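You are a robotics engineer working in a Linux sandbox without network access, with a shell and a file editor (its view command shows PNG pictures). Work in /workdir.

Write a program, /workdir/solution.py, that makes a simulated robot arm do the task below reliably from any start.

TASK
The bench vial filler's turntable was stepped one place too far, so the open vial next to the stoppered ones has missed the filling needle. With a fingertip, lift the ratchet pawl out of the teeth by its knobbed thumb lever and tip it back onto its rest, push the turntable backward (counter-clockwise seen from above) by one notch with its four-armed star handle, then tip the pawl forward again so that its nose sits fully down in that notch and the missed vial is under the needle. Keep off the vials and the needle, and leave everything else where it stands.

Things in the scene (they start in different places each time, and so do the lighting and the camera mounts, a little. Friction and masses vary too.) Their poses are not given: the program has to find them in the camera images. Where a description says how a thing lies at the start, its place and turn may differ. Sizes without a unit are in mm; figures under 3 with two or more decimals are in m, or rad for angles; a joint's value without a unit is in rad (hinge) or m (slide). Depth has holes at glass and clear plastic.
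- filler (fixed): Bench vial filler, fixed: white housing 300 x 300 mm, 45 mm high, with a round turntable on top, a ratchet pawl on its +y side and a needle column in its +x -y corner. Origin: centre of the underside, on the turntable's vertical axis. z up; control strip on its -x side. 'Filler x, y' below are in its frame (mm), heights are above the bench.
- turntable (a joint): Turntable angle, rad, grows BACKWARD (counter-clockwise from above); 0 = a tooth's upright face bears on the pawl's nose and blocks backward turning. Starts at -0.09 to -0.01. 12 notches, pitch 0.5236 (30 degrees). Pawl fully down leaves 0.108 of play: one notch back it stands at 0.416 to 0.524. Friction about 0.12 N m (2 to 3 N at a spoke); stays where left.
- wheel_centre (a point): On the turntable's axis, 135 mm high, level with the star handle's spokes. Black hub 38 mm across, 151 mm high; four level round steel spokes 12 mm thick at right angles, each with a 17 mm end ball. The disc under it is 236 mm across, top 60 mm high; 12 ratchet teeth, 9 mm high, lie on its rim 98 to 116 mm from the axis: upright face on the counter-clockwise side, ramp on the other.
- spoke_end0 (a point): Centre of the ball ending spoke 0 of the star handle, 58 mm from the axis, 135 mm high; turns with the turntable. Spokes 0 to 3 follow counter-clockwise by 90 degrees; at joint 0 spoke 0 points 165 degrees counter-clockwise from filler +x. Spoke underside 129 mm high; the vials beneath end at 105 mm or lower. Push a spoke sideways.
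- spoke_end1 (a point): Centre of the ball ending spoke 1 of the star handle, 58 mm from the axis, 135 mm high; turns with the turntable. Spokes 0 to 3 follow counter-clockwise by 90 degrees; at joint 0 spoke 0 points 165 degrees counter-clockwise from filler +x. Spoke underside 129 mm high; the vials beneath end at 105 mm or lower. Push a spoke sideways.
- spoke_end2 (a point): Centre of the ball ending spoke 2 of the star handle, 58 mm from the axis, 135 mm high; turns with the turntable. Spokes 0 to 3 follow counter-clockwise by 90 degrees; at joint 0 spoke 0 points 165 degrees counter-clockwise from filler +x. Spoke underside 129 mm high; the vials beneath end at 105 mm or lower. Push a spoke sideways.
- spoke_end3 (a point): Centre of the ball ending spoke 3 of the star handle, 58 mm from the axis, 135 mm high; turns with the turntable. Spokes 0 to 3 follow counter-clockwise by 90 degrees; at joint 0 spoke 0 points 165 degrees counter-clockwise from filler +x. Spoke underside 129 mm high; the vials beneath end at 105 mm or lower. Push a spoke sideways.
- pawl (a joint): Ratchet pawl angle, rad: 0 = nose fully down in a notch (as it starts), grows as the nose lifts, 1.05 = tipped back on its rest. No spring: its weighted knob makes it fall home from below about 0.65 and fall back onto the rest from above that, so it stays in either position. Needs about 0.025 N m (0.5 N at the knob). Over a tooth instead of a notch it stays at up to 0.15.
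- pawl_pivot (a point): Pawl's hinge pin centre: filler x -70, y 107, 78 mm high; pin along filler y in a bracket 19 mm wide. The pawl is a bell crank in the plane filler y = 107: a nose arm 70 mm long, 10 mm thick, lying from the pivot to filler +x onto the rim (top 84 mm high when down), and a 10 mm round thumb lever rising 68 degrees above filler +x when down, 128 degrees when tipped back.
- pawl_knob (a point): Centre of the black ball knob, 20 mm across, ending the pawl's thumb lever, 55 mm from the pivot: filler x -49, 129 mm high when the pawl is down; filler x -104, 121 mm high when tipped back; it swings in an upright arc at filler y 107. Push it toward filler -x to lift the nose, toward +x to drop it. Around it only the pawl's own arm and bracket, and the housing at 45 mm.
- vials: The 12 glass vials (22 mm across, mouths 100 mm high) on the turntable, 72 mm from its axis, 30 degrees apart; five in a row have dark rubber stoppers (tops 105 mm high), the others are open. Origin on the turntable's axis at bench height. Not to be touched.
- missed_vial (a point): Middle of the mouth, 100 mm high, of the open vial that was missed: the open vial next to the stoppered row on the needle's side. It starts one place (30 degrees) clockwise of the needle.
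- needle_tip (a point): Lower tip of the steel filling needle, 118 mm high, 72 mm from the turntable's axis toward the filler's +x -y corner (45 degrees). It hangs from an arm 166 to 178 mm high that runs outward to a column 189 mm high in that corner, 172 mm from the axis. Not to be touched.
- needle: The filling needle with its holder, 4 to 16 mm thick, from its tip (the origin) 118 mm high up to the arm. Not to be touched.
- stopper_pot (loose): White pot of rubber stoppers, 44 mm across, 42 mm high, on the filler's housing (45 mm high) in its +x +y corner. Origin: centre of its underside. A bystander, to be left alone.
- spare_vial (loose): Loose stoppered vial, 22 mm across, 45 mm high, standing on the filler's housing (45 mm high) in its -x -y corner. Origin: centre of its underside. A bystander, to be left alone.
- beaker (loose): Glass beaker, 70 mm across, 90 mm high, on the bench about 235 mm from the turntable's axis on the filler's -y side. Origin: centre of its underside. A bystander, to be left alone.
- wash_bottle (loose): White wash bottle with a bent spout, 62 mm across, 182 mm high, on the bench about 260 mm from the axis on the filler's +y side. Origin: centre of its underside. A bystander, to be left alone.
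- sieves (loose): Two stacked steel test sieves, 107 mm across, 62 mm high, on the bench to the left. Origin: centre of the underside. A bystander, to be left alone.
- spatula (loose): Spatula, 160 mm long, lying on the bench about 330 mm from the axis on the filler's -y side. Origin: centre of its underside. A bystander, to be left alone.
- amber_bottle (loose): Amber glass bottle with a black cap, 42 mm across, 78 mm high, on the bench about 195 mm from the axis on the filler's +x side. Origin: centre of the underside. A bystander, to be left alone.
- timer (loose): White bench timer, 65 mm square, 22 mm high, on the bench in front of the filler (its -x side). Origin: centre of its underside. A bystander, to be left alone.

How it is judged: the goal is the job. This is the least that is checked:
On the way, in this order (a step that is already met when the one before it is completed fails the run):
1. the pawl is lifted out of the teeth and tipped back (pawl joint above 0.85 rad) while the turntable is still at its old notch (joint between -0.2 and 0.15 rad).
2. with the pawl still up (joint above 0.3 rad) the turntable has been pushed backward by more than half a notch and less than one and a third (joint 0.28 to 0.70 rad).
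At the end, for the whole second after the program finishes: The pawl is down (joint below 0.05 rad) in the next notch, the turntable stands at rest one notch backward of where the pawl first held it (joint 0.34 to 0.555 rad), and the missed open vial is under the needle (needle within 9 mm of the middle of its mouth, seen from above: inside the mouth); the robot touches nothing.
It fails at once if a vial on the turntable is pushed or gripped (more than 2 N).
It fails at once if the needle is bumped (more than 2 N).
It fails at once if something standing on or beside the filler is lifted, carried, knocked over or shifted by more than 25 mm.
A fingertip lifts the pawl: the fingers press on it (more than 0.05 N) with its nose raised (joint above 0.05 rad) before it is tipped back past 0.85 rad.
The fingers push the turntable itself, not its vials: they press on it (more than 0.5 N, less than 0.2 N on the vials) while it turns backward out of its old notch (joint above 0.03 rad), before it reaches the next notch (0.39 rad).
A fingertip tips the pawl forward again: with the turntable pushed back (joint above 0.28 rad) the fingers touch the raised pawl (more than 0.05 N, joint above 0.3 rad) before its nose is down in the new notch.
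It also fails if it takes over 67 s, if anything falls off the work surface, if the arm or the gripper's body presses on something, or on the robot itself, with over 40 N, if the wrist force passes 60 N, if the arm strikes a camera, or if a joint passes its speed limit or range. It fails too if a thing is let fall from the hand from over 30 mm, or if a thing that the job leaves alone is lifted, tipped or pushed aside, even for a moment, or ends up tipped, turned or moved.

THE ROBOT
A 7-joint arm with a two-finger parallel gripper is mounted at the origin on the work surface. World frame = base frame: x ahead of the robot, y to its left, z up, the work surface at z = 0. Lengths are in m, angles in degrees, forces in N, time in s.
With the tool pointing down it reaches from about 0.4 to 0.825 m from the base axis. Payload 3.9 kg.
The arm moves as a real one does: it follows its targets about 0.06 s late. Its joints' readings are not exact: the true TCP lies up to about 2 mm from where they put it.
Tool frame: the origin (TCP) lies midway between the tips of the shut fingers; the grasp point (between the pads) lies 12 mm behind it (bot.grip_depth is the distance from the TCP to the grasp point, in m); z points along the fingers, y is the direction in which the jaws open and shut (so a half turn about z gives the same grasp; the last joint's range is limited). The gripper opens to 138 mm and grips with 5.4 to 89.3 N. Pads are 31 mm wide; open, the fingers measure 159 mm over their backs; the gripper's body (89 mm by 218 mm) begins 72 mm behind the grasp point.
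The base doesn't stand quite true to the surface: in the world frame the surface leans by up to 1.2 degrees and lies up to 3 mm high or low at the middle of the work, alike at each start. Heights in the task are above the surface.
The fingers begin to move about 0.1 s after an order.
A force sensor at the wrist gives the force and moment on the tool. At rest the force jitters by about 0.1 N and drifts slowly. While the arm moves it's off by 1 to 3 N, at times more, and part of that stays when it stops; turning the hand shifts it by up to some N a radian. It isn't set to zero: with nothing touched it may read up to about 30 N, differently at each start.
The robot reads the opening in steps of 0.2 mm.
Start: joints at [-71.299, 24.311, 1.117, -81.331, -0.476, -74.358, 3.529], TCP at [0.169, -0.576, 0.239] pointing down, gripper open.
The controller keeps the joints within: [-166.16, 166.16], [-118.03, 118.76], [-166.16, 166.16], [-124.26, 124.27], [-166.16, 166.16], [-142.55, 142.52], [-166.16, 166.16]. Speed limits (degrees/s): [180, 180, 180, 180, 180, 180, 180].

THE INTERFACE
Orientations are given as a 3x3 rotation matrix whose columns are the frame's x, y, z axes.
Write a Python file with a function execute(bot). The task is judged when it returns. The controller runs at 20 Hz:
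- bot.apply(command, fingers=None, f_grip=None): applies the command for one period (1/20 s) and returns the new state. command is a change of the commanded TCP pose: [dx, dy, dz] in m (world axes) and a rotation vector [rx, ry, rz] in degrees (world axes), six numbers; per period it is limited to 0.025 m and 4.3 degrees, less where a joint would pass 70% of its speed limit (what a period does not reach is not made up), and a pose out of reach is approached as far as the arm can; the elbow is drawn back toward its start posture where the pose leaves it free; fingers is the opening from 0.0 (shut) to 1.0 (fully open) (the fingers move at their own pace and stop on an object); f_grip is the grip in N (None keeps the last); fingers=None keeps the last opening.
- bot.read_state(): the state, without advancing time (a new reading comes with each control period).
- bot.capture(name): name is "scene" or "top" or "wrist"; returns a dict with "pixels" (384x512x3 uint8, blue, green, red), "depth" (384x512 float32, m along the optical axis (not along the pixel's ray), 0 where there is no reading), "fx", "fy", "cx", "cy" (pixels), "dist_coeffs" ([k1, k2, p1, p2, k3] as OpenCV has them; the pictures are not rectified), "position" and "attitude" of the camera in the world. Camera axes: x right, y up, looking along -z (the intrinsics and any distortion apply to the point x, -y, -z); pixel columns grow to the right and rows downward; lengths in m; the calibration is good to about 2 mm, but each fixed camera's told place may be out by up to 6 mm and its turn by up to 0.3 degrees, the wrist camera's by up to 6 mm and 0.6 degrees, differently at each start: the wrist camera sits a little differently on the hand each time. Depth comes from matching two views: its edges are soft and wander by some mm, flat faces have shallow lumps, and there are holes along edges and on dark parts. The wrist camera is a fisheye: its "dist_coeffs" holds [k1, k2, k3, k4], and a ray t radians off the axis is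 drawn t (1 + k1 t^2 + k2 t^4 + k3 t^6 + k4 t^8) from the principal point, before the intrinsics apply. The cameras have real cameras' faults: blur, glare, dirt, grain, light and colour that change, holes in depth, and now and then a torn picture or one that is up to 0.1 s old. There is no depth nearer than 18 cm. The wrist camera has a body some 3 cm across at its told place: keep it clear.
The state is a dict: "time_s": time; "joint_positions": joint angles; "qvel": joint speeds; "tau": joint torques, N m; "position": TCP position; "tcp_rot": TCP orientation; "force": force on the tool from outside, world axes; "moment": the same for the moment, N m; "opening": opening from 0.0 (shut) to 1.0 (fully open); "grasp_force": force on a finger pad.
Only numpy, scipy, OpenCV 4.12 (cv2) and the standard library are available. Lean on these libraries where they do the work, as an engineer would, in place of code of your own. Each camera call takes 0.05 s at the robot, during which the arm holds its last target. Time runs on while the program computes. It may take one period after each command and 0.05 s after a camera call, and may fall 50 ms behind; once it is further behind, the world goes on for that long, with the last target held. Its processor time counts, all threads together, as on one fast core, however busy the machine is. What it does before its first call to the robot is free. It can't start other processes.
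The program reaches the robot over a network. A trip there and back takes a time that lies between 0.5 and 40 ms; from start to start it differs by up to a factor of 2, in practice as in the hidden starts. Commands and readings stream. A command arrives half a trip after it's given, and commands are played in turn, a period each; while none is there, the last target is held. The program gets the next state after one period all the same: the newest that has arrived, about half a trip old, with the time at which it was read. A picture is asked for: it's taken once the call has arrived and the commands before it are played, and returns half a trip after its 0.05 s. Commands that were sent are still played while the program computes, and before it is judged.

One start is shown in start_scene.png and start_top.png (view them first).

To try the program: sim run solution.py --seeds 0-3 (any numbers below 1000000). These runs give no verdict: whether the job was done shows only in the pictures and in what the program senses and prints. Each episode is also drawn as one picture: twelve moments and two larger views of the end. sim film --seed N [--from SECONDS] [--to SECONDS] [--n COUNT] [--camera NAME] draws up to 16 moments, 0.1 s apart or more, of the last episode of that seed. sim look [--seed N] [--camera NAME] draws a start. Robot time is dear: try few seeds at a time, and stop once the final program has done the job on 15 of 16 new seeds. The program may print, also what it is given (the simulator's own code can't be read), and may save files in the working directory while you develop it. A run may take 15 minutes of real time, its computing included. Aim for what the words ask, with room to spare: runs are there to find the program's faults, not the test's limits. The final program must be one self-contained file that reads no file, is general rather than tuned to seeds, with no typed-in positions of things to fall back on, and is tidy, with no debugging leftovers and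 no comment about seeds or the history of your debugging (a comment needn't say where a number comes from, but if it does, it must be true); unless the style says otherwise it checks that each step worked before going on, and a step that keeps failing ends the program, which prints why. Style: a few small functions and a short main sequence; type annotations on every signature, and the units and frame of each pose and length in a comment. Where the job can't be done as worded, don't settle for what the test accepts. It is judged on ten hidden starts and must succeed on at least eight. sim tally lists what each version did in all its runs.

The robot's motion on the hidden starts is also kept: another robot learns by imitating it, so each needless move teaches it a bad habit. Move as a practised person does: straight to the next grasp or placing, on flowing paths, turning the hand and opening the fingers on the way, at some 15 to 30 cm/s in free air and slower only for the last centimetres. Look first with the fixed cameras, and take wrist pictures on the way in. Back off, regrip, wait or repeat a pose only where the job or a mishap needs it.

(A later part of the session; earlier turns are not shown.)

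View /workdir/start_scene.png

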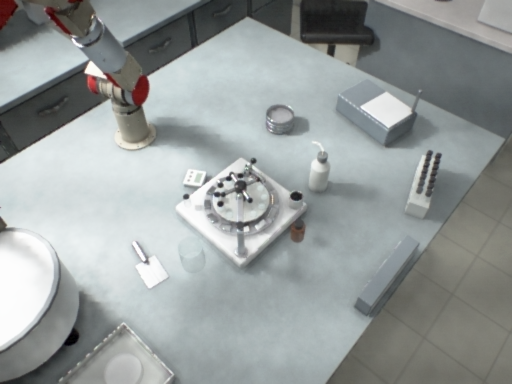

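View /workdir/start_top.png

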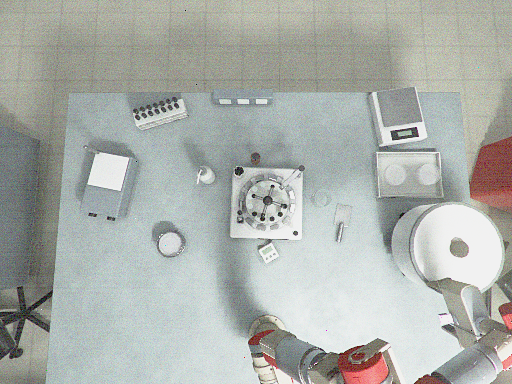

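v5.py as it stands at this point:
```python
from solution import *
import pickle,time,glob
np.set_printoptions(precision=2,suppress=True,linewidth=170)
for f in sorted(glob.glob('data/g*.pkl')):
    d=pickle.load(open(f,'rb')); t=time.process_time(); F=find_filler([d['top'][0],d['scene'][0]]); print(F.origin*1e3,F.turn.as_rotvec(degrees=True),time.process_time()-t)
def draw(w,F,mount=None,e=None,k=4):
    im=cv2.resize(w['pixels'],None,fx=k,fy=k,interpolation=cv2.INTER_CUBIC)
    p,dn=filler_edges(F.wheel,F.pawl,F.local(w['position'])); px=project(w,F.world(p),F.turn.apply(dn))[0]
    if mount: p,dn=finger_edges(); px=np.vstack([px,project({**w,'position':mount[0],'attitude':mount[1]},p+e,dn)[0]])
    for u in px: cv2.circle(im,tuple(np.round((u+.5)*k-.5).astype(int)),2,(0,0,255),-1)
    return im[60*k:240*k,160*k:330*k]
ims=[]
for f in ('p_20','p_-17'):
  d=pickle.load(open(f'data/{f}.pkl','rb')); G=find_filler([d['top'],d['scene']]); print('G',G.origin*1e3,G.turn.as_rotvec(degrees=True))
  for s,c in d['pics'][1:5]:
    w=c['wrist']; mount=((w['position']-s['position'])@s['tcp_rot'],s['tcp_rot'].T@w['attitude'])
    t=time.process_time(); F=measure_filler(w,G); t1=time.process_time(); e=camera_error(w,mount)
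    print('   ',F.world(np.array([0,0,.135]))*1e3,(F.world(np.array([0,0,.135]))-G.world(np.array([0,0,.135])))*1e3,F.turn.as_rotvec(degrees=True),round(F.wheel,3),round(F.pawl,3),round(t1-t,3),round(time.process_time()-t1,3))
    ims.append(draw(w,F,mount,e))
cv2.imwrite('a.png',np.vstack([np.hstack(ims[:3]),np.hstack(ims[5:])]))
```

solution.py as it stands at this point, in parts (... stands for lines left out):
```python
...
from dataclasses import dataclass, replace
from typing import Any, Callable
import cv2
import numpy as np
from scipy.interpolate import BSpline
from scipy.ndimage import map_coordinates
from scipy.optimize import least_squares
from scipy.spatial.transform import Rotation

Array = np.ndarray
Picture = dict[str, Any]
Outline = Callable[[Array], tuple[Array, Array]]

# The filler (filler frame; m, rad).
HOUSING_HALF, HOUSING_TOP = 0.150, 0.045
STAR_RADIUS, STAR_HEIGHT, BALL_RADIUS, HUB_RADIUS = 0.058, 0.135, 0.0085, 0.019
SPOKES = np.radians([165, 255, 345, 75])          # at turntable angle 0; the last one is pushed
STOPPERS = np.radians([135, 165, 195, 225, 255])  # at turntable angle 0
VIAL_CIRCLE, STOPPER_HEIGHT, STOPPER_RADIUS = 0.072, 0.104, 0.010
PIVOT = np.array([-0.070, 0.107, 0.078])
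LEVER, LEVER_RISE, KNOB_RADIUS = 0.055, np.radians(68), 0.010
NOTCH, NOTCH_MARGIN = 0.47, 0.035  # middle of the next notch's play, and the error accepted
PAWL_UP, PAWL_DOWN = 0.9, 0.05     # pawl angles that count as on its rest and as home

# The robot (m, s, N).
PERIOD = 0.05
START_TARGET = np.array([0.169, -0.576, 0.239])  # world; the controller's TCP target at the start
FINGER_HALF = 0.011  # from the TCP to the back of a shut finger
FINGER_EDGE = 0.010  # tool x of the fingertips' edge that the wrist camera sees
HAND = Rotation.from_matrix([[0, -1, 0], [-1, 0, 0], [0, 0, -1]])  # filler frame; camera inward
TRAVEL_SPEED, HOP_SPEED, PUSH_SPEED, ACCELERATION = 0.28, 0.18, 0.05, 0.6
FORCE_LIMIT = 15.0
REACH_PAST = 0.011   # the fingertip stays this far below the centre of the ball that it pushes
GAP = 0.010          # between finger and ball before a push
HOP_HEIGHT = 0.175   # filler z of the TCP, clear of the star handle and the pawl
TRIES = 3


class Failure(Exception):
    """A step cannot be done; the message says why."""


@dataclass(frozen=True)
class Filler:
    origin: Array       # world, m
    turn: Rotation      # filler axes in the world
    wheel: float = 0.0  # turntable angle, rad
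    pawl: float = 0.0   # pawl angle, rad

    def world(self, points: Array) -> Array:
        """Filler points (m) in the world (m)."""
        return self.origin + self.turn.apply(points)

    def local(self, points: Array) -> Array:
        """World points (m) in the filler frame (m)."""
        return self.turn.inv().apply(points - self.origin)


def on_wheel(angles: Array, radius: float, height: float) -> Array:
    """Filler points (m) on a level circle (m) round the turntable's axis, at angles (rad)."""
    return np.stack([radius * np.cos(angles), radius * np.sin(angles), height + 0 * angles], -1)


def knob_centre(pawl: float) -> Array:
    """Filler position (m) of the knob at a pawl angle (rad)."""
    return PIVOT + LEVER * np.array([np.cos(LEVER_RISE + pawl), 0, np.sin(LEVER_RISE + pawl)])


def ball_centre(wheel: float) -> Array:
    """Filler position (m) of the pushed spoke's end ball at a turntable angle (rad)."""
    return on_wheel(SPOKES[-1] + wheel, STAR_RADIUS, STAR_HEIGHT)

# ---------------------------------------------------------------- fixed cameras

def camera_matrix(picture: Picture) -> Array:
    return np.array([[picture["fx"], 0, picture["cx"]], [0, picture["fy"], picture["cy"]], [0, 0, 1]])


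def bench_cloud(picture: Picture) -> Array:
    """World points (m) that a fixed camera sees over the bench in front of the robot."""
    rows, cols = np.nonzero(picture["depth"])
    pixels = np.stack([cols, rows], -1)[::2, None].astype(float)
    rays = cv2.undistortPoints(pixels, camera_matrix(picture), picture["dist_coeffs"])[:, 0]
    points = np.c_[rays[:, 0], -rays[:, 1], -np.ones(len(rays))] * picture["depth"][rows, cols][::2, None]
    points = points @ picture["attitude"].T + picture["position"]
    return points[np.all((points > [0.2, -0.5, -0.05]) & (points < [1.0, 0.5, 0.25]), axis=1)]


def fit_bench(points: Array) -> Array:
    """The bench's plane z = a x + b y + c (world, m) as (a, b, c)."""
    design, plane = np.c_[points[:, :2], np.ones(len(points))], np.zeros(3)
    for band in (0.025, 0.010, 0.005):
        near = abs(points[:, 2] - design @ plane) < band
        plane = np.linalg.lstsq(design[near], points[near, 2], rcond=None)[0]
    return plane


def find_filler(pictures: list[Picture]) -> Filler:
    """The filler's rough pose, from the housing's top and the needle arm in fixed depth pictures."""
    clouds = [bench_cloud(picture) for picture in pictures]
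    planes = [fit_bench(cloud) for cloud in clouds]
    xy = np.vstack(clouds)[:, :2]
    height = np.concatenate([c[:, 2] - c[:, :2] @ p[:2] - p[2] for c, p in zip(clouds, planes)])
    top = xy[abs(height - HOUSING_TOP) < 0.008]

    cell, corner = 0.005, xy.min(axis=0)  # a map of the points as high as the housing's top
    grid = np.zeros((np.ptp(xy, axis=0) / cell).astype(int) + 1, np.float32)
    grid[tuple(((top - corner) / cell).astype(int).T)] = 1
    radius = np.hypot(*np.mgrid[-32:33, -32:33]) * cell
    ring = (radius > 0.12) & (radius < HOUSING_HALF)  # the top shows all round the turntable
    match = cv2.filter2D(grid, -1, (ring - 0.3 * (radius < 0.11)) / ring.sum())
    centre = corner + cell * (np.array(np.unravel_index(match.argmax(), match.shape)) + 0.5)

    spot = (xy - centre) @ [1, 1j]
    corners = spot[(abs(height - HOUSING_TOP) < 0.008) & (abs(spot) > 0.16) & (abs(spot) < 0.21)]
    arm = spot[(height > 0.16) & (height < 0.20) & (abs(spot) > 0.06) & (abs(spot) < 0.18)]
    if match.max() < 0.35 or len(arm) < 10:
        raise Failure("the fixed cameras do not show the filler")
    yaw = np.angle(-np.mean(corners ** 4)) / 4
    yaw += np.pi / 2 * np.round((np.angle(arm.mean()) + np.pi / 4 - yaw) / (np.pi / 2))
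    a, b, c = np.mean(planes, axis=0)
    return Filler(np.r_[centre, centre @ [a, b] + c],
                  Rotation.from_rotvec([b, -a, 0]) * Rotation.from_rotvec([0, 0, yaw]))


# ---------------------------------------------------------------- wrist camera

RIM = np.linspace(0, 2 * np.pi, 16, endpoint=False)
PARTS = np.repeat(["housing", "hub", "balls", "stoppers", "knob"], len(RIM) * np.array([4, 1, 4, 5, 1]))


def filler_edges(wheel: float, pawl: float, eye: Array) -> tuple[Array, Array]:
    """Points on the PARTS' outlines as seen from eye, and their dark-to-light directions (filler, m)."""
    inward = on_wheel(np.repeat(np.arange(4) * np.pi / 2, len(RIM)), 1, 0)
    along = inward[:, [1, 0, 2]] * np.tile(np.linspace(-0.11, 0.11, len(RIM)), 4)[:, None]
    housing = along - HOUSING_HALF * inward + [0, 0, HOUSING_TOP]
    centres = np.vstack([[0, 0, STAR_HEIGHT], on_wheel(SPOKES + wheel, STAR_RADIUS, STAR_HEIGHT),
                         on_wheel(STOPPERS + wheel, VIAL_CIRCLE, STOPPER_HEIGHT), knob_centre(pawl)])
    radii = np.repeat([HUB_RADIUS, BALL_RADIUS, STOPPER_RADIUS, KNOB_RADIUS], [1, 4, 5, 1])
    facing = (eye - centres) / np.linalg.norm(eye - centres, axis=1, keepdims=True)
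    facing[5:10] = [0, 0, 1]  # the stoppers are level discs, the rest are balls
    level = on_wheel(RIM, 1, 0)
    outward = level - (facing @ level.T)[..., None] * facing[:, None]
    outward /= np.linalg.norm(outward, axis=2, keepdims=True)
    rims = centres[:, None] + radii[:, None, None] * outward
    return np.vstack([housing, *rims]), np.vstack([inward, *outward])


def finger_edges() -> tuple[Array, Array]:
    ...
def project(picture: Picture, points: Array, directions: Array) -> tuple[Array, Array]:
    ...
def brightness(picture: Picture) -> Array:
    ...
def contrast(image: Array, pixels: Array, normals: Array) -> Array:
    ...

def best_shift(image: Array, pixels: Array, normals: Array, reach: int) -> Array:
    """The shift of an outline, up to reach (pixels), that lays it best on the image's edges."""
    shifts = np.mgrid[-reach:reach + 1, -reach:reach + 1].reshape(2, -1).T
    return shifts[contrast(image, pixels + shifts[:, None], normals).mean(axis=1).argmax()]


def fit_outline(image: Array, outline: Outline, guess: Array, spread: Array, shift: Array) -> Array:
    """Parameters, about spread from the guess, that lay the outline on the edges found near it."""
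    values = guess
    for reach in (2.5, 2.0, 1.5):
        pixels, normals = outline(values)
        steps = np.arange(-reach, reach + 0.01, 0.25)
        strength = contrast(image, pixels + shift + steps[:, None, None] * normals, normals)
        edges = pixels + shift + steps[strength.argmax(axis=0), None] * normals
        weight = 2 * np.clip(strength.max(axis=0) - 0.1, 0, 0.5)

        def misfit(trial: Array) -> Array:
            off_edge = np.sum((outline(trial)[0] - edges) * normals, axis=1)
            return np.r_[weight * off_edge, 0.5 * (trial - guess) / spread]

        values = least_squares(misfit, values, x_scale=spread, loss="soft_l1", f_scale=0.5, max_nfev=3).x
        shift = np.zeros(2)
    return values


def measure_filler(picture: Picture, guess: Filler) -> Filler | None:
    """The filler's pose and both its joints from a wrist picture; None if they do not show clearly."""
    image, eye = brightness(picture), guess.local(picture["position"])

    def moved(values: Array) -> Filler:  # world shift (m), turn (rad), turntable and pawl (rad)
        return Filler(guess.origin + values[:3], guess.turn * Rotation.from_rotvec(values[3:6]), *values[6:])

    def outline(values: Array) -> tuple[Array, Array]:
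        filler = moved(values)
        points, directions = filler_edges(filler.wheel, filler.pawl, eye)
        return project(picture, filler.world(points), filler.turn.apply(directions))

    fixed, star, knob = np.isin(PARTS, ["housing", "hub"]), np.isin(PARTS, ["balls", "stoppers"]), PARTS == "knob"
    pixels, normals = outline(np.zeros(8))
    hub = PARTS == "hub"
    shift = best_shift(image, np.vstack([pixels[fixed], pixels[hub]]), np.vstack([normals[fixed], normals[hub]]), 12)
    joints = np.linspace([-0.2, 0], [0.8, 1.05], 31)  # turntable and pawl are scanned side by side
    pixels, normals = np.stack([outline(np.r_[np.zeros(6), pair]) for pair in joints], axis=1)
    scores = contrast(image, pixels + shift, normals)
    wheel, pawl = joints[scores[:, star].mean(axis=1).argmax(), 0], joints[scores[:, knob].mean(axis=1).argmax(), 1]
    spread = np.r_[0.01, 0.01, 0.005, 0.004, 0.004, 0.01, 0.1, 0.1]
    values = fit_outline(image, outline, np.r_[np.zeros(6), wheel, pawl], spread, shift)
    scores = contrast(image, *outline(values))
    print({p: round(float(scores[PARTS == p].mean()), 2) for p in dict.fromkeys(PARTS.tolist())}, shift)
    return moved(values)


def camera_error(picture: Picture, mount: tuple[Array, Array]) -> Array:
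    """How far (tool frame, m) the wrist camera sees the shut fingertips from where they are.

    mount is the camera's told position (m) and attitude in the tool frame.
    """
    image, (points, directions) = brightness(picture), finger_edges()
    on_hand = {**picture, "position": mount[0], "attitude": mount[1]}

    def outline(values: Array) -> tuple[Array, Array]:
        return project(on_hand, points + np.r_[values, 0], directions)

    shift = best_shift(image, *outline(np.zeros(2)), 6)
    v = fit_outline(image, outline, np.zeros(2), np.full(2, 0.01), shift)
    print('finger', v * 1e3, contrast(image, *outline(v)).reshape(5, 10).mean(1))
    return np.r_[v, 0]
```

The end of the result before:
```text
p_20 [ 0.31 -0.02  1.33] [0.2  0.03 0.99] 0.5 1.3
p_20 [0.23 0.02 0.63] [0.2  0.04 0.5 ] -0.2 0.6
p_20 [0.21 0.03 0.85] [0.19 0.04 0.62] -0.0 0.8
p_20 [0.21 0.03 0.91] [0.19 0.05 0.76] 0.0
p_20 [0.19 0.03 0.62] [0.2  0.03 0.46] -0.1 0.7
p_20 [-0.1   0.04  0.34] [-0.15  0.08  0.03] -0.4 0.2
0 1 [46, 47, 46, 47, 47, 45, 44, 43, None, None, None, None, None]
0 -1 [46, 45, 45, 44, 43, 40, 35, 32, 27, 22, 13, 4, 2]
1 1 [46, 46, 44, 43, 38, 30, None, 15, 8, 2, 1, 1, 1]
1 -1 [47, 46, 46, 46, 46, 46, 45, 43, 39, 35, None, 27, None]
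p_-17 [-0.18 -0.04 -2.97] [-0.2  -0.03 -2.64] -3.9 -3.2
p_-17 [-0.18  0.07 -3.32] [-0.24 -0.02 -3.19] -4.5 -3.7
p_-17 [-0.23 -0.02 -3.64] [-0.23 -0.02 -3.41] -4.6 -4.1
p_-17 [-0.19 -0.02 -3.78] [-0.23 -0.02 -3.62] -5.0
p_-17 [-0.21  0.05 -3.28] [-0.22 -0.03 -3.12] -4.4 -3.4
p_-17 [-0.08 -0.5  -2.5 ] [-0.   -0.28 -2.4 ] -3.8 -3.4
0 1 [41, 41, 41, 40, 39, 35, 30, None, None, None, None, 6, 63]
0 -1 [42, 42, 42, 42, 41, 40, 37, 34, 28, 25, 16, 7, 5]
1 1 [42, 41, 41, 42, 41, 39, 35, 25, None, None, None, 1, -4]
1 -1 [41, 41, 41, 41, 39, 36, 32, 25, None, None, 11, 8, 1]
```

```bash
cd /workdir; python3 - <<'E'
s=open('solution.py').read()
a=s.index('@dataclass'); b=s.index('def on_wheel')
s=s[:a]+'''@dataclass(frozen=True)
class Filler:
    origin: Array       # world, m
    turn: Rotation      # filler axes in the world
    wheel: float = 0.0  # turntable angle, rad
    pawl: float = 0.0   # pawl angle, rad

    def world(self, points: Array) -> Array:
        """Filler points (m) in the world (m)."""
        return self.origin + self.turn.apply(points)

    def local(self, points: Array) -> Array:
        """World points (m) in the filler frame (m)."""
        return self.turn.inv().apply(points - self.origin)


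def on_bench(plane: Array, x: float, y: float, yaw: float, wheel: float = 0.0, pawl: float = 0.0) -> Filler:
    """A filler standing on the bench's plane at world x, y (m), turned by yaw (rad)."""
    lean = Rotation.from_rotvec([plane[1], -plane[0], 0])
    return Filler(np.array([x, y, plane @ [x, y, 1]]), lean * Rotation.from_rotvec([0, 0, yaw]), wheel, pawl)


'''+s[b:]
a=s.index('def bench_cloud'); b=s.index('def fit_bench')
s=s[:a]+'''def bench_cloud(picture: Picture, stride: int) -> Array:
    """World points (m) over the bench in front of the robot, from every stride-th depth reading."""
    rows, cols = (index[::stride] for index in np.nonzero(picture["depth"]))
    undistort = cv2.fisheye.undistortPoints if len(picture["dist_coeffs"]) == 4 else cv2.undistortPoints
    rays = undistort(np.c_[cols, rows][:, None].astype(float), camera_matrix(picture), picture["dist_coeffs"])
    points = np.c_[rays[:, 0] * [1, -1], -np.ones(len(rays))] * picture["depth"][rows, cols, None]
    points = points @ picture["attitude"].T + picture["position"]
    return points[np.all((points > [0.2, -0.5, -0.05]) & (points < [1.0, 0.5, 0.25]), axis=1)]


'''+s[b:]
s=s.replace('bench_cloud(picture) for','bench_cloud(picture, 2) for')
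a=s.index('    a, b, c = np.mean(planes'); b=s.index('# ---------------------------------------------------------------- wrist')
s=s[:a]+'    return on_bench(np.mean(planes, axis=0), *centre, yaw)\n\n\n'+s[b:]
s=s.replace('''    housing = along - HOUSING_HALF * inward + [0, 0, HOUSING_TOP]
''','''    rounding = along - (HOUSING_HALF - EDGE_RADIUS) * inward + [0, 0, HOUSING_TOP - EDGE_RADIUS]
    sideways = np.cross(eye - rounding, np.cross(inward, [0, 0, 1]))
    housing = rounding - EDGE_RADIUS * sideways / np.linalg.norm(sideways, axis=1, keepdims=True)
''').replace('HOUSING_HALF, HOUSING_TOP = 0.150, 0.045','HOUSING_HALF, HOUSING_TOP, EDGE_RADIUS = 0.150, 0.045, 0.012')
a=s.index('def fit_outline'); b=s.index('def camera_error')
s=s[:a]+'''def fit_outline(image: Array, outline: Outline, guess: Array, spread: Array, shift: Array) -> Array:
    """Parameters, about spread from the guess, that lay the outline on the edges found near it.

    The first search for edges is made at shift (pixels) from the guessed outline.
    """
    values, start = guess, outline(guess)[0]
    slopes = np.stack([100 * (outline(guess + step / 100)[0] - start) for step in np.diag(spread)], -1)
    for reach in (2.5, 2.0, 1.5):
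        pixels, normals = outline(values)
        steps = np.arange(-reach, reach + 0.01, 0.25)
        strength = contrast(image, pixels + shift + steps[:, None, None] * normals, normals)
        weight = 2 * np.clip(strength.max(axis=0) - 0.1, 0, 0.5)
        off_edge = np.r_[weight * (steps[strength.argmax(axis=0)] + normals @ shift), (guess - values) / spread]
        design = np.vstack([np.einsum("n,ni,nik->nk", weight, normals, slopes), np.eye(len(guess))])
        step = least_squares(lambda x: design @ x - off_edge, np.zeros(len(guess)), lambda x: design.copy(),
                             loss="soft_l1", f_scale=0.5, ftol=1e-3).x
        values, shift = values + spread * step, np.zeros(2)
    return values


def measure_filler(picture: Picture, guess: Filler) -> Filler | None:
    """The filler's pose and both its joints from a wrist picture; None if they do not show clearly."""
    image, eye = brightness(picture), guess.local(picture["position"])
    plane = fit_bench(bench_cloud(picture, 17))

    def outline(values: Array) -> tuple[Array, Array]:
        filler = on_bench(plane, *values)
        points, directions = filler_edges(filler.wheel, filler.pawl, eye)
        return project(picture, filler.world(points), filler.turn.apply(directions))

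    place = np.r_[guess.origin[:2], guess.turn.as_rotvec()[2]]
    joints = np.linspace([-0.2, 0], [0.8, 1.05], 26)  # turntable and pawl are scanned side by side
    pixels, normals = np.stack([outline(np.r_[place, pair]) for pair in joints], axis=1)
    shift = best_shift(image, pixels[0, PARTS == "hub"], normals[0, PARTS == "hub"], 12)
    scores = contrast(image, pixels + shift, normals)
    wheel = joints[scores[:, (PARTS == "balls") | (PARTS == "stoppers")].mean(axis=1).argmax(), 0]
    pawl = joints[scores[:, PARTS == "knob"].mean(axis=1).argmax(), 1]
    values = fit_outline(image, outline, np.r_[place, wheel, pawl], np.array([0.02, 0.02, 0.03, 0.2, 0.2]), shift)
    scores = contrast(image, *outline(values))
    print({p: round(float(scores[PARTS == p].mean()), 2) for p in dict.fromkeys(PARTS.tolist())}, shift)
    return on_bench(plane, *values)


'''+s[b:]
open('solution.py','w').write(s)
E
OMP_NUM_THREADS=1 OPENBLAS_NUM_THREADS=1 python3 v5.py
cat > v7.py <<'E'
import solution as S, pickle, numpy as np, builtins
from solution import *
S.print=lambda *a:None
D=[]
for f in ('p_20','p_-17'):
  d=pickle.load(open(f'data/{f}.pkl','rb')); G=find_filler([d['top'],d['scene']]); D+=[(c['wrist'],G) for s,c in d['pics'][1:5]]
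def ev():
    r=[];q=[]
    for w,G in D:
        F=measure_filler(w,G); p,dn=filler_edges(F.wheel,F.pawl,F.local(w['position'])); sc=contrast(brightness(w),*project(w,F.world(p),F.turn.apply(dn)))
        r.append([sc[PARTS==k].mean() for k in dict.fromkeys(PARTS.tolist())]); q.append((F.wheel,F.pawl))
    q=np.array(q); return np.mean(r,0).round(3),q[:4,0].mean().round(3),q[4:,0].mean().round(3),q[:,1].mean().round(3),q[:,1].std().round(3)
for k,vs in dict(EDGE_RADIUS=[.004,.008,.012,.016,.02],STOPPER_HEIGHT=[.1,.102,.104,.106],STOPPER_RADIUS=[.009,.0095,.01,.0105],BALL_RADIUS=[.0075,.008,.0085],HUB_RADIUS=[.0185,.019,.0195,.02],STAR_HEIGHT=[.133,.135,.137],KNOB_RADIUS=[.009,.0095,.01]).items():
    o=getattr(S,k)
    for v in vs: setattr(S,k,v); print(k,v,*ev())
    setattr(S,k,o)
E
OMP_NUM_THREADS=1 python3 v7.py
```

View /workdir/a.png

```text
[597.5    7.51   2.81] [  0.61   0.27 -18.34] 0.05531641300000001
[642.52  87.52  -1.76] [ 0.78  0.11 20.89] 0.05056153099999994
[587.51 -22.49   0.08] [  0.53   0.54 -26.63] 0.04764122400000004
G [642.51  92.53  -1.85] [ 0.77  0.11 21.09]
{'housing': 0.72, 'hub': 0.9, 'balls': 0.61, 'stoppers': 0.82, 'knob': 0.83} [-2 -3]
finger [-0.58 -4.21] [0.32 0.63 0.7  0.63 0.75]
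    [649.19  85.86 133.6 ] [ 6.1  -4.94  0.46] [ 0.84 -0.08 21.  ] -0.031 0.015 0.028 0.01
{'housing': 0.68, 'hub': 0.91, 'balls': 0.58, 'stoppers': 0.78, 'knob': 0.82} [-3 -4]
finger [-0.63 -4.17] [0.46 0.58 0.75 0.7  0.67]
    [649.07  85.32 133.72] [ 5.98 -5.47  0.58] [ 0.83 -0.09 21.1 ] -0.033 0.009 0.036 0.01
{'housing': 0.64, 'hub': 0.86, 'balls': 0.43, 'stoppers': 0.71, 'knob': 0.81} [-3 -6]
finger [-0.79 -4.26] [0.59 0.67 0.63 0.63 0.89]
    [649.21  84.97 133.88] [ 6.12 -5.82  0.74] [ 0.82 -0.09 21.01] -0.031 0.017 0.024 0.009
{'housing': 0.64, 'hub': 0.72, 'balls': 0.62, 'stoppers': 0.83, 'knob': 0.82} [-1 -3]
finger [-0.38 -4.16] [0.81 0.65 0.68 0.65 0.81]
    [648.88  85.38 133.52] [ 5.79 -5.42  0.39] [ 0.83 -0.09 21.08] -0.028 0.013 0.034 0.01
G [597.52  12.51   2.8 ] [  0.62   0.26 -18.16]
{'housing': 0.65, 'hub': 0.85, 'balls': 0.56, 'stoppers': 0.79, 'knob': 0.88} [1 0]
finger [-1.99  0.7 ] [0.53 0.57 0.75 0.72 0.72]
    [597.36  11.67 134.67] [-0.52  0.7  -3.12] [  0.63   0.47 -17.48] -0.006 0.01 0.029 0.007
{'housing': 0.62, 'hub': 0.84, 'balls': 0.56, 'stoppers': 0.79, 'knob': 0.87} [1 0]
finger [-2.02  0.78] [0.37 0.56 0.7  0.7  0.92]
    [597.44  11.55 134.36] [-0.45  0.58 -3.43] [  0.63   0.49 -17.59] -0.003 0.007 0.029 0.008
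{'housing': 0.58, 'hub': 0.8, 'balls': 0.49, 'stoppers': 0.78, 'knob': 0.88} [1 0]
finger [-2.11  0.7 ] [0.68 0.73 0.69 0.6  0.86]
    [597.5   11.42 134.2 ] [-0.39  0.45 -3.59] [  0.61   0.48 -17.56] -0.006 0.004 0.032 0.007
{'housing': 0.55, 'hub': 0.64, 'balls': 0.5, 'stoppers': 0.71, 'knob': 0.79} [1 1]
finger [-2.48  1.11] [0.78 0.52 0.71 0.77 0.79]
    [598.05  11.62 134.81] [ 0.16  0.65 -2.98] [  0.61   0.5  -17.79] 0.002 0.011 0.029 0.008
EDGE_RADIUS 0.004 [0.416 0.807 0.55  0.778 0.83 ] -0.027 0.006 0.027 0.006
EDGE_RADIUS 0.008 [0.574 0.813 0.545 0.778 0.835] -0.029 0.001 0.018 0.003
EDGE_RADIUS 0.012 [0.633 0.815 0.543 0.777 0.836] -0.031 -0.003 0.011 0.004
EDGE_RADIUS 0.016 [0.596 0.816 0.546 0.776 0.834] -0.032 -0.006 0.008 0.008
EDGE_RADIUS 0.02 [0.481 0.808 0.551 0.777 0.839] -0.028 -0.011 0.009 0.016
STOPPER_HEIGHT 0.1 [0.632 0.831 0.524 0.771 0.827] -0.028 -0.003 0.003 0.006
STOPPER_HEIGHT 0.102 [0.634 0.825 0.532 0.78  0.832] -0.029 -0.003 0.007 0.005
STOPPER_HEIGHT 0.104 [0.633 0.815 0.543 0.777 0.836] -0.031 -0.003 0.011 0.004
STOPPER_HEIGHT 0.106 [0.634 0.805 0.555 0.759 0.839] -0.033 -0.004 0.013 0.004
STOPPER_RADIUS 0.009 [0.633 0.812 0.55  0.733 0.838] -0.032 -0.002 0.011 0.004
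STOPPER_RADIUS 0.0095 [0.633 0.814 0.539 0.768 0.836] -0.03 -0.002 0.01 0.004
STOPPER_RADIUS 0.01 [0.633 0.815 0.543 0.777 0.836] -0.031 -0.003 0.011 0.004
STOPPER_RADIUS 0.0105 [0.635 0.817 0.556 0.757 0.835] -0.033 -0.006 0.009 0.004
BALL_RADIUS 0.0075 [0.632 0.813 0.574 0.776 0.836] -0.032 -0.005 0.012 0.004
BALL_RADIUS 0.008 [0.633 0.813 0.572 0.775 0.836] -0.032 -0.005 0.011 0.005
BALL_RADIUS 0.0085 [0.633 0.815 0.543 0.777 0.836] -0.031 -0.003 0.011 0.004
HUB_RADIUS 0.0185 [0.634 0.79  0.542 0.777 0.837] -0.03 -0.003 0.011 0.004
HUB_RADIUS 0.019 [0.633 0.815 0.543 0.777 0.836] -0.031 -0.003 0.011 0.004
HUB_RADIUS 0.0195 [0.634 0.81  0.543 0.777 0.836] -0.031 -0.003 0.011 0.004
HUB_RADIUS 0.02 [0.634 0.779 0.542 0.778 0.838] -0.03 -0.003 0.011 0.003
STAR_HEIGHT 0.133 [0.631 0.793 0.551 0.775 0.831] -0.033 -0.004 0.011 0.005
STAR_HEIGHT 0.135 [0.633 0.815 0.543 0.777 0.836] -0.031 -0.003 0.011 0.004
STAR_HEIGHT 0.137 [0.636 0.83  0.52  0.779 0.84 ] -0.029 -0.002 0.01 0.004
KNOB_RADIUS 0.009 [0.633 0.814 0.544 0.777 0.869] -0.03 -0.004 0.01 0.004
KNOB_RADIUS 0.0095 [0.633 0.814 0.543 0.777 0.864] -0.03 -0.003 0.011 0.004
KNOB_RADIUS 0.01 [0.633 0.815 0.543 0.777 0.836] -0.031 -0.003 0.011 0.004
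```

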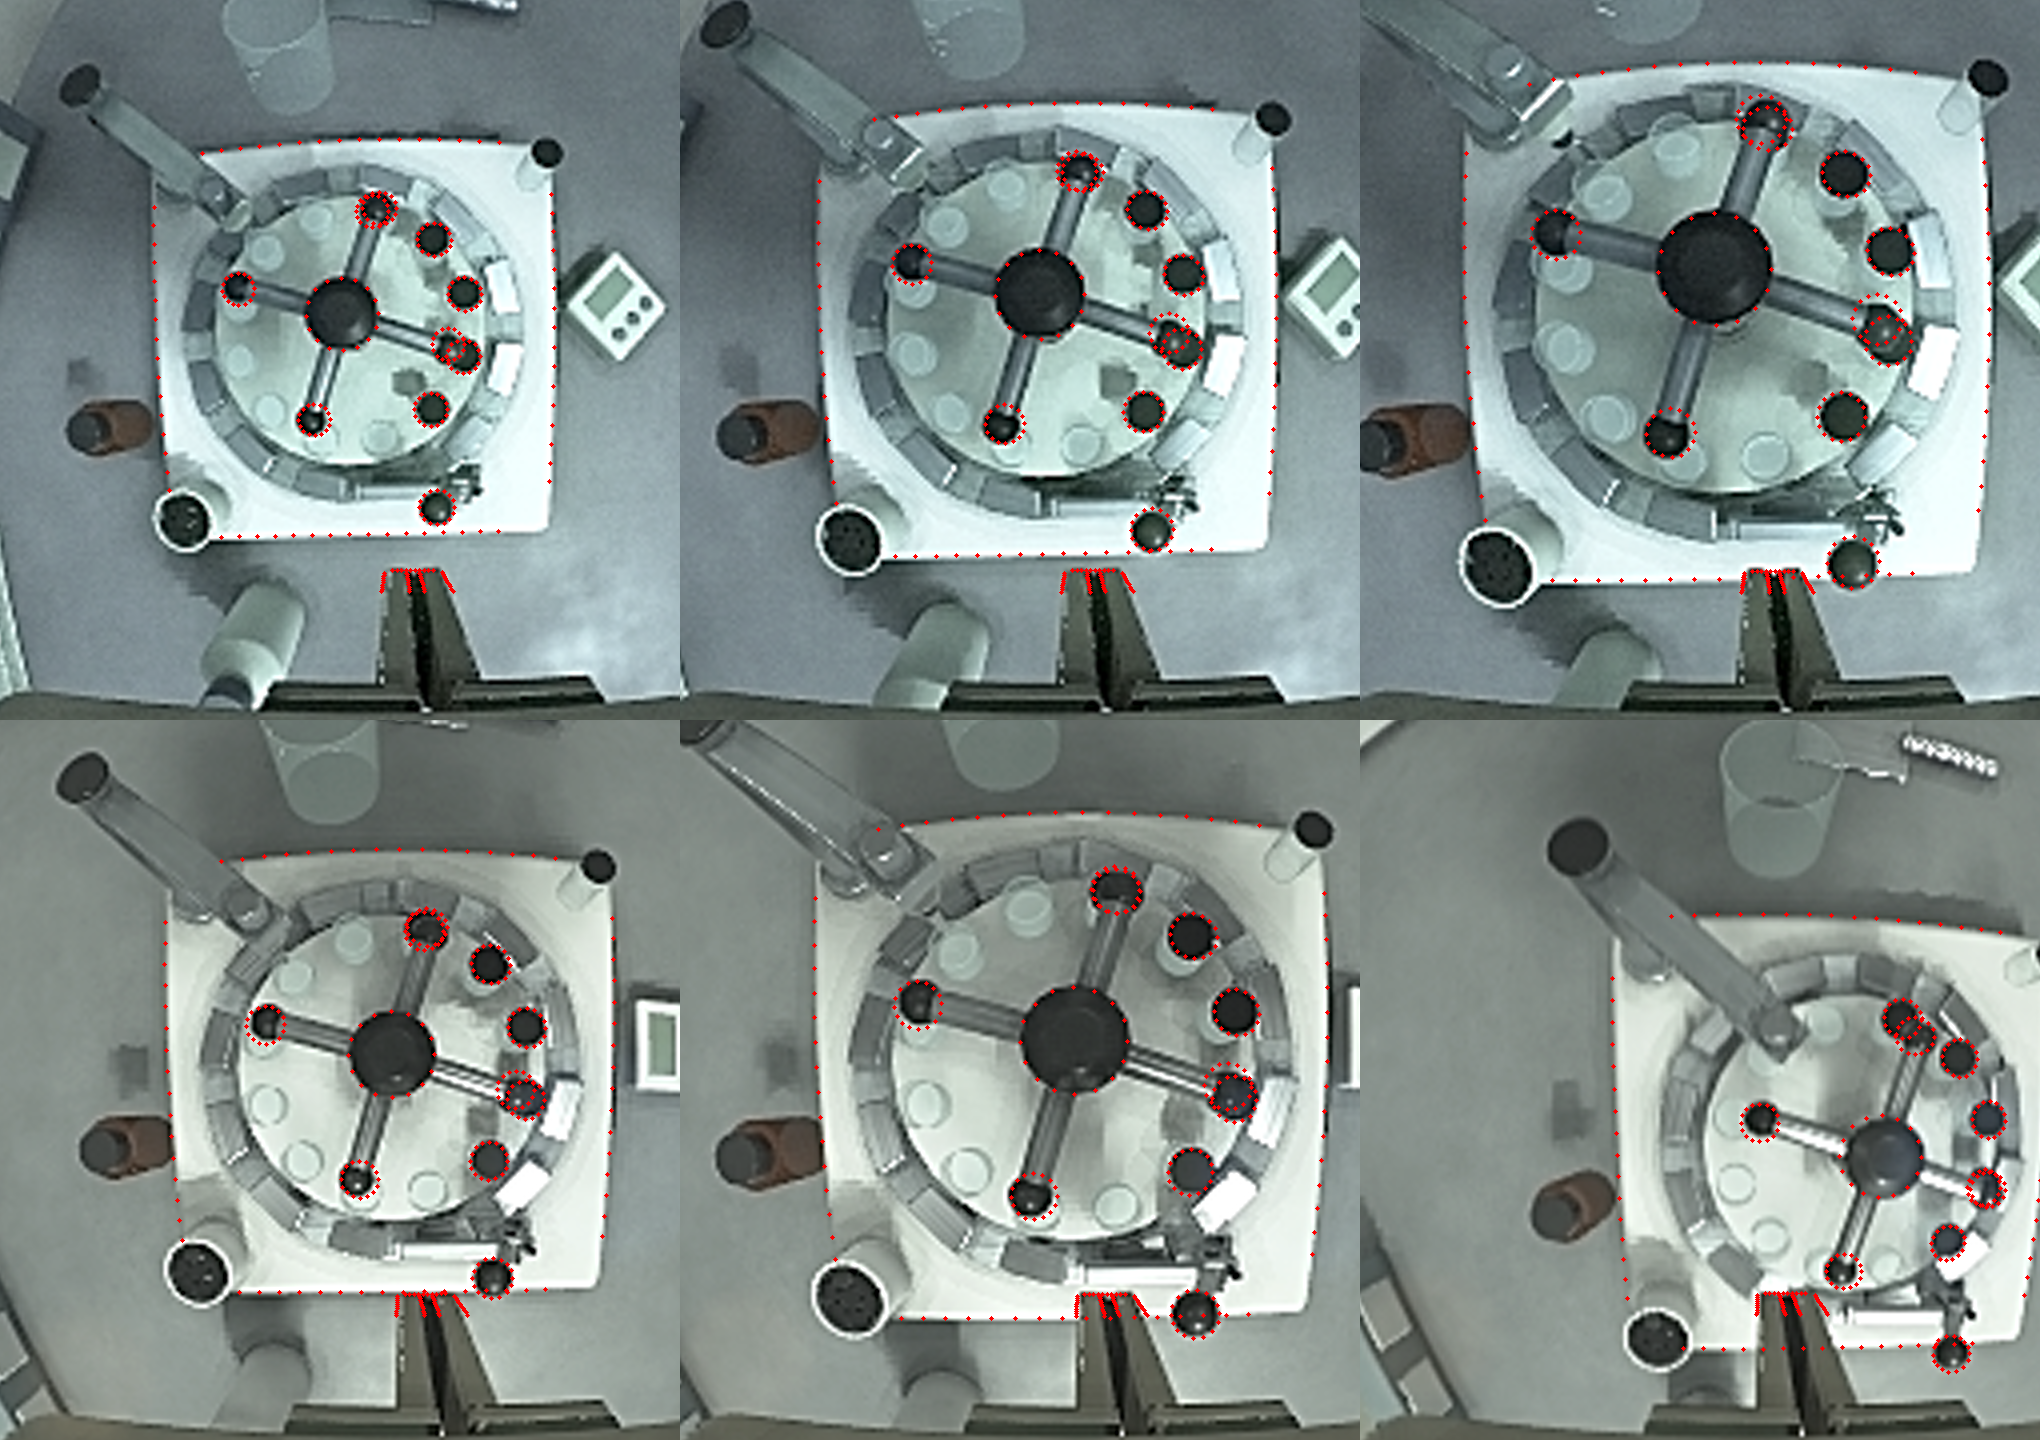

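```bash
cd /workdir; python3 - <<'E'
s=open('solution.py').read()
s=s.replace("0.072, 0.104, 0.010","0.072, 0.103, 0.010")
s=s.replace('''    print({p: round(float(scores[PARTS == p].mean()), 2) for p in dict.fromkeys(PARTS.tolist())}, shift)
    return on_bench(plane, *values)
''','''    clear = all(scores[PARTS == part].mean() > MIN_CONTRAST for part in np.unique(PARTS))
    return on_bench(plane, *values) if clear else None
''')
s=s.replace("RIM = np.linspace","MIN_CONTRAST = 0.2\nRIM = np.linspace")
s=s.replace("REACH_PAST = 0.011 ","REACH_PAST = 0.012 ").replace("GAP = 0.010 ","GAP = 0.012 ").replace("HOP_HEIGHT = 0.175","HOP_HEIGHT = 0.172").replace("PAWL_UP, PAWL_DOWN = 0.9, 0.05 ","PAWL_UP, PAWL_DOWN = 0.85, 0.05")
s=s[:s.index('def camera_error')]+'''def measure_fingers(picture: Picture, mount: Picture) -> Array | None:
    """How far (tool frame, m) the wrist camera sees the shut fingertips from their true place.

    mount holds the camera's told position (m) and attitude in the tool frame.
    """
    image, (points, directions) = brightness(picture), finger_edges()

    def outline(values: Array) -> tuple[Array, Array]:
        return project(picture | mount, points + np.r_[values, 0], directions)

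    shift = best_shift(image, *outline(np.zeros(2)), 6)
    values = fit_outline(image, outline, np.zeros(2), np.full(2, 0.02), shift)
    return np.r_[values, 0] if contrast(image, *outline(values)).mean() > MIN_CONTRAST else None


# ---------------------------------------------------------------- motion

def timed_path(corners: Array, speeds: Array, first: float, last: float) -> Array:
    """One point (m) per period along a curve that rounds off the corners (m).

    speeds (m/s) are the limits at the corners; first and last (m/s) those at the two ends.
    """
    knots = np.r_[0, 0, np.linspace(0, 1, len(corners) - 1), 1, 1]
    curve = BSpline(knots, np.c_[corners, speeds], 2)(np.linspace(0, 1, 400))
    points, speed = curve[:, :3], curve[:, 3]
    along = np.r_[0, np.cumsum(np.linalg.norm(np.diff(points, axis=0), axis=1) + 1e-9)]
    bend = np.linalg.norm(np.gradient(np.gradient(points, along, axis=0), along, axis=0), axis=1)
    square = np.minimum(speed ** 2, ACCELERATION / (bend + 1e-6))
    square[[0, -1]] = first ** 2, last ** 2
    ramp = 2 * ACCELERATION * along
    square = np.minimum.accumulate(square - ramp) + ramp
    speed = np.sqrt(np.maximum(np.minimum.accumulate((square + ramp)[::-1])[::-1] - ramp, 1e-8))
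    times = np.r_[0, np.cumsum(2 * np.diff(along) / (speed[1:] + speed[:-1]))]
    ticks = np.linspace(0, times[-1], int(np.ceil(times[-1] / PERIOD)) + 1)[1:]
    return np.stack([np.interp(ticks, times, axis) for axis in points.T], -1)


class Robot:
    """The arm with its commanded TCP pose (world, m), and the wrist camera."""

    def __init__(self, bot: Any) -> None:
        self.bot, picture, state = bot, bot.capture("wrist"), bot.read_state()
        self.target, self.turn = START_TARGET, Rotation.from_matrix(state["tcp_rot"])
        self.speed = 0.0  # m/s, at the end of the last move
        self.mount = {"position": (picture["position"] - state["position"]) @ state["tcp_rot"],
                      "attitude": state["tcp_rot"].T @ picture["attitude"]}
        self.camera_error: Array | None = None  # tool frame, m

    def step(self, target: Array, turn: Rotation) -> dict[str, Any]:
        """Command a TCP pose (world, m) for one period, with the fingers shut."""
        command = np.r_[target - self.target, (turn * self.turn.inv()).as_rotvec(degrees=True)]
        self.target, self.turn = target, turn
        return self.bot.apply(command, fingers=0.0, f_grip=20.0)

    def settle(self) -> None:
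        """Let the arm catch up with its target."""
        for _ in range(2):
            self.step(self.target, self.turn)
        self.speed = 0.0

    def glide(self, corners: Array, speeds: list[float], turn: Rotation, last: float = 0.0) -> None:
        """Flow past the corners (world, m) at speeds (m/s), turning the hand to turn (world) on the way."""
        path = timed_path(np.vstack([self.target, corners]), np.r_[speeds[0], speeds], self.speed, last)
        start, swing = self.turn, (turn * self.turn.inv()).as_rotvec()
        free = self.bot.read_state()["force"]
        for index, point in enumerate(path):
            share = np.sin(np.pi / 2 * (index + 1) / len(path)) ** 2
            state = self.step(point, Rotation.from_rotvec(share * swing) * start)
            if np.linalg.norm(state["force"] - free) > FORCE_LIMIT:
                for earlier in path[:index][::-1][:6]:
                    self.step(earlier, self.turn)
                raise Failure("the hand ran into something")
        self.speed = last

    def look(self, guess: Filler) -> Filler:
        """The filler as the wrist camera sees it, placed relative to the fingertips that it also sees."""
        for _ in range(2 * TRIES):
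            picture = self.bot.capture("wrist")
            if self.camera_error is None:
                self.camera_error = measure_fingers(picture, self.mount)
            seen = measure_filler(picture, guess)
            if seen is not None and self.camera_error is not None:
                origin = seen.origin - self.turn.apply(self.camera_error)
                return replace(seen, origin=np.r_[origin[:2], guess.origin[2]])
            self.settle()
        raise Failure("the wrist camera does not show the filler and the fingertips clearly")


def lift_off(here: Array, filler: Filler) -> list[Array]:
    """Corners (filler, m) that take the TCP from here (filler, m) up to the hop height."""
    if here[2] > HOP_HEIGHT - 0.01:
        return []
    from_ball = here - ball_centre(filler.wheel)
    if np.linalg.norm(from_ball) > 0.035:
        return [np.r_[here[:2], HOP_HEIGHT]]
    clear = here + [np.sign(from_ball[0]) * 0.008, 0, 0.003]  # let go of the spoke before rising
    return [clear, np.r_[clear[:2], HOP_HEIGHT]]


def push(robot: Robot, filler: Filler, track: Array, radius: float) -> None:
    """Push a ball of a radius (m) along the track of its centre (filler, m) with a finger's back."""
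    side = np.sign(track[0, 0] - track[-1, 0])
    tips = track + [side * (radius + FINGER_HALF), 0, -REACH_PAST]
    tips[:, 2] = np.maximum.accumulate(tips[:, 2])  # stays above the pawl's rising nose arm
    here, slow = filler.local(robot.target), [PUSH_SPEED, PUSH_SPEED, PUSH_SPEED / 2]
    if np.linalg.norm(here - tips[0]) < GAP / 2:  # still touching it: go on from here
        robot.glide(filler.world(tips[1:] + here - tips[0]), slow[1:], robot.turn)
    else:
        behind = tips[0] + [side * GAP, 0, 0]
        hop = [*lift_off(here, filler), np.r_[behind[:2], min(HOP_HEIGHT, here[2] - 0.01) if here[2] > HOP_HEIGHT - 0.01 else HOP_HEIGHT]]
        robot.glide(filler.world(np.vstack([*hop, behind, tips])),
                    [HOP_SPEED] * len(hop) + [1.5 * PUSH_SPEED] + slow, filler.turn * HAND)
    robot.settle()


# ---------------------------------------------------------------- the job

def approach(robot: Robot, rough: Filler) -> Filler:
    """Go over the pawl, shutting the fingers, and measure the filler on the way down."""
    above = rough.world(np.r_[knob_centre(0)[:2] + [KNOB_RADIUS + FINGER_HALF + GAP, 0], HOP_HEIGHT + 0.01])
    rise = np.array([0, 0, 0.075])
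    robot.glide(np.array([robot.target + rise, above + rise, above]), [TRAVEL_SPEED] * 3,
                rough.turn * HAND, last=1.5 * PUSH_SPEED)
    return robot.look(rough)


def lift_pawl(robot: Robot, filler: Filler) -> None:
    """Push the knob over its balance point, from where the pawl falls onto its rest."""
    push(robot, filler, np.array([knob_centre(a) for a in np.linspace(filler.pawl, 0.85, 3)]), KNOB_RADIUS)


def turn_wheel(robot: Robot, filler: Filler) -> None:
    """Push a spoke's end ball until the turntable stands in the middle of the next notch."""
    push(robot, filler, ball_centre(np.linspace(filler.wheel, NOTCH, 3)), BALL_RADIUS)


def seat_pawl(robot: Robot, filler: Filler) -> None:
    """Tip the pawl forward and draw the hand away; if its nose lies on a tooth, bring the notch under it."""
    if filler.pawl > 0.3:
        push(robot, filler, np.array([knob_centre(a) for a in np.linspace(filler.pawl, 0.42, 3)]), KNOB_RADIUS)
    else:
        turn_wheel(robot, filler)
    corners = lift_off(filler.local(robot.target), filler)
    corners.append(corners[-1] + [0, 0, 0.01])
    robot.glide(filler.world(np.array(corners)), [HOP_SPEED] * len(corners), robot.turn)


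def achieve(robot: Robot, filler: Filler, action: Callable[[Robot, Filler], None],
            done: Callable[[Filler], bool]) -> Filler:
    """Do an action and check it with the wrist camera; repeat it if two pictures both show it undone."""
    for _ in range(TRIES):
        action(robot, filler)
        for _ in range(2):
            filler = robot.look(filler)
            if done(filler):
                return filler
            robot.settle()
    raise Failure(f"{action.__name__} keeps failing: turntable {filler.wheel:.3f}, pawl {filler.pawl:.3f} rad")


def execute(bot: Any) -> None:
    try:
        rough = find_filler([bot.capture("top"), bot.capture("scene")])
        robot = Robot(bot)
        filler = approach(robot, rough)
        filler = achieve(robot, filler, lift_pawl, lambda f: f.pawl > PAWL_UP)
        filler = achieve(robot, filler, turn_wheel, lambda f: abs(f.wheel - NOTCH) < NOTCH_MARGIN)
        filler = achieve(robot, filler, seat_pawl, lambda f: f.pawl < PAWL_DOWN and abs(f.wheel - NOTCH) < 0.07)
        print(f"Done: turntable {filler.wheel:.3f} rad, pawl {filler.pawl:.3f} rad")
    except Failure as reason:
        print(f"Stopped: {reason}")
'''
# height: mean of the three cameras, set at the first look
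s=s.replace('''            if self.camera_error is None:
                self.camera_error = measure_fingers(picture, self.mount)
            seen = measure_filler(picture, guess)
            if seen is not None and self.camera_error is not None:
                origin = seen.origin - self.turn.apply(self.camera_error)
                return replace(seen, origin=np.r_[origin[:2], guess.origin[2]])
''','''            if self.camera_error is None:
                self.camera_error = measure_fingers(picture, self.mount)
            seen = measure_filler(picture, guess)
            if seen is not None and self.camera_error is not None:
                origin = seen.origin - self.turn.apply(self.camera_error)
                return replace(seen, origin=np.r_[origin[:2], (origin[2] + self.bench_z) / 2])
''').replace("def __init__(self, bot: Any) -> None:","def __init__(self, bot: Any, bench_z: float) -> None:").replace("        self.speed = 0.0  # m/s, at","        self.bench_z = bench_z  # world, m; under the filler, by the fixed cameras\n        self.speed = 0.0  # m/s, at").replace("Robot(bot)","Robot(bot, rough.origin[2])")
open('solution.py','w').write(s)
E
cat > devtail.py <<'E'

import pickle, time
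_execute = execute
class Rec:
    def __init__(s, bot): s.b=bot; s.log=[]; s.pics=[]; s.looks=[]; s.cmd=START_TARGET.copy()
    def read_state(s): return s.b.read_state()
    def apply(s,c,**k):
        st=s.b.apply(c,**k); s.cmd=s.cmd+c[:3]; s.log.append((s.cmd,st)); return st
    def capture(s,n):
        p=s.b.capture(n); s.pics.append((n,p,s.b.read_state())); return p
_look=Robot.look
def look(self,g):
    n=len(self.bot.pics); t=time.process_time(); f=_look(self,g); st=self.bot.read_state(); self.bot.looks.append((len(self.bot.pics)-1,f.origin,f.turn.as_rotvec(),f.wheel,f.pawl))
    p=self.bot.pics[-1][1]; tcp=p['position']-st['tcp_rot']@self.mount['position']
    print(f"t={st['time_s']:.2f} n={len(self.bot.pics)-n} o={f.origin*1e3} yaw={np.degrees(f.turn.as_rotvec()[2]):.1f} w={f.wheel:.3f} q={f.pawl:.3f} tcp={f.local(tcp)*1e3} cmd={f.local(self.target)*1e3} gap={(f.local(tcp)-ball_centre(f.wheel))[0]*1e3-8.5:.1f}")
    if len(self.bot.looks)==1: print('  rough',g.origin*1e3,round(np.degrees(g.turn.as_rotvec()[2]),1),'err',self.camera_error*1e3)
    return f
Robot.look=look
def execute(bot):
    np.set_printoptions(precision=1,suppress=True)
    r=Rec(bot)
    try: _execute(r)
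    finally:
        f=r.log[0][1]['force']; name=f"data/r_{abs(int(r.pics[0][1]['position'][0]*1e6))}.pkl"
        print(name,'J7max',max(l[1]['joint_positions'][6] for l in r.log).round())
        pickle.dump(dict(log=r.log,pics=r.pics,looks=r.looks),open(name,'wb'))
E
cat > clear.py <<'E'
# offline check of planned paths against the described geometry
from solution import *
np.set_printoptions(precision=1,suppress=True,linewidth=170)
class B:
    def __init__(s): s.p=[]
    def read_state(s): return dict(force=np.zeros(3),position=START_TARGET,tcp_rot=HAND.as_matrix())
    def capture(s,n): return dict(position=np.zeros(3),attitude=np.eye(3))
    def apply(s,c,**k): s.p.append(R.target); return s.read_state()
b=B(); R=Robot(b,0); F=on_bench(np.zeros(3),.6,0,0,-.05,0); R.look=lambda g:g
for act,w,q in((approach,-.05,0),(lift_pawl,-.05,0),(turn_wheel,-.05,1.05),(seat_pawl,.47,1.05)):
    p0=R.target; b.p=[]; act(R,replace(F,wheel=w,pawl=q)); P=F.local(np.array([p0]+b.p))*1e3; v=np.linalg.norm(np.diff(P,axis=0),axis=1)*20
    print(act.__name__,len(v)/20)
    k=5 if act is approach else 2
    print(np.c_[P[1:],v][::k].T.round().astype(int))
E
python3 clear.py
```

```text
approach 3.45
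[[-431 -425 -397 -362 -326 -290 -254 -218 -183 -147 -112  -76  -42  -19]
 [-576 -566 -521 -462 -403 -344 -285 -226 -167 -108  -50    8   65  103]
 [ 240  261  283  291  293  292  289  285  279  272  262  249  229  198]
 [  15  151  276  276  276  276  276  276  276  276  276  276  276  162]]
lift_pawl 2.0
[[-16 -16 -16 -17 -17 -19 -23 -28 -33 -38 -43 -48 -52 -57 -61 -64 -67 -70 -73 -74]
 [107 107 107 107 107 107 107 107 107 107 107 107 107 107 107 107 107 107 107 107]
 [178 165 150 138 127 120 117 117 118 119 119 120 120 121 121 121 121 121 121 121]
 [ 88 145 141 117  96  77  39  54  51  49  49  47  45  42  38  35  32  29  26   0]]
turn_wheel 2.5
[[-74 -73 -71 -64 -53 -38 -21  -5  12  27  41  48  49  49  47  43  37  32  27  22  18  14  11   8   8]
 [107 107 106 103  98  92  85  78  71  64  59  56  55  55  55  55  56  56  57  57  57  57  57  57  57]
 [122 128 139 153 163 169 172 172 171 168 162 155 145 134 126 123 123 123 123 123 123 123 123 123 123]
 [ 19  74 134 153 165 179 179 179 178 173 148 100 108 102  79  42  55  51  50  47  42  37  32  27   0]]
seat_pawl 3.65
[[   8   12   15   15   12    2  -14  -31  -48  -64  -81  -98 -114 -127 -135 -137 -137 -136 -134 -130 -124 -120 -115 -111 -107 -103  -99  -96  -94  -93  -93  -93  -93
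   -93  -93  -93  -93]
 [  57   57   57   57   58   61   67   72   78   83   89   94   99  104  106  107  107  107  107  107  107  107  107  107  107  107  107  107  107  107  107  107  107
   107  107  107  107]
 [ 123  127  139  150  158  164  169  171  172  172  171  169  166  159  150  139  128  119  111  109  110  112  114  116  118  119  120  120  121  121  122  127  139
   156  170  179  182]
 [  15   72  131  100   90  141  177  177  177  177  176  174  169  154  112  117  109   91   72   42   53   50   49   47   43   39   35   30   26    0   15   73  130
   177  130   73   15]]
```

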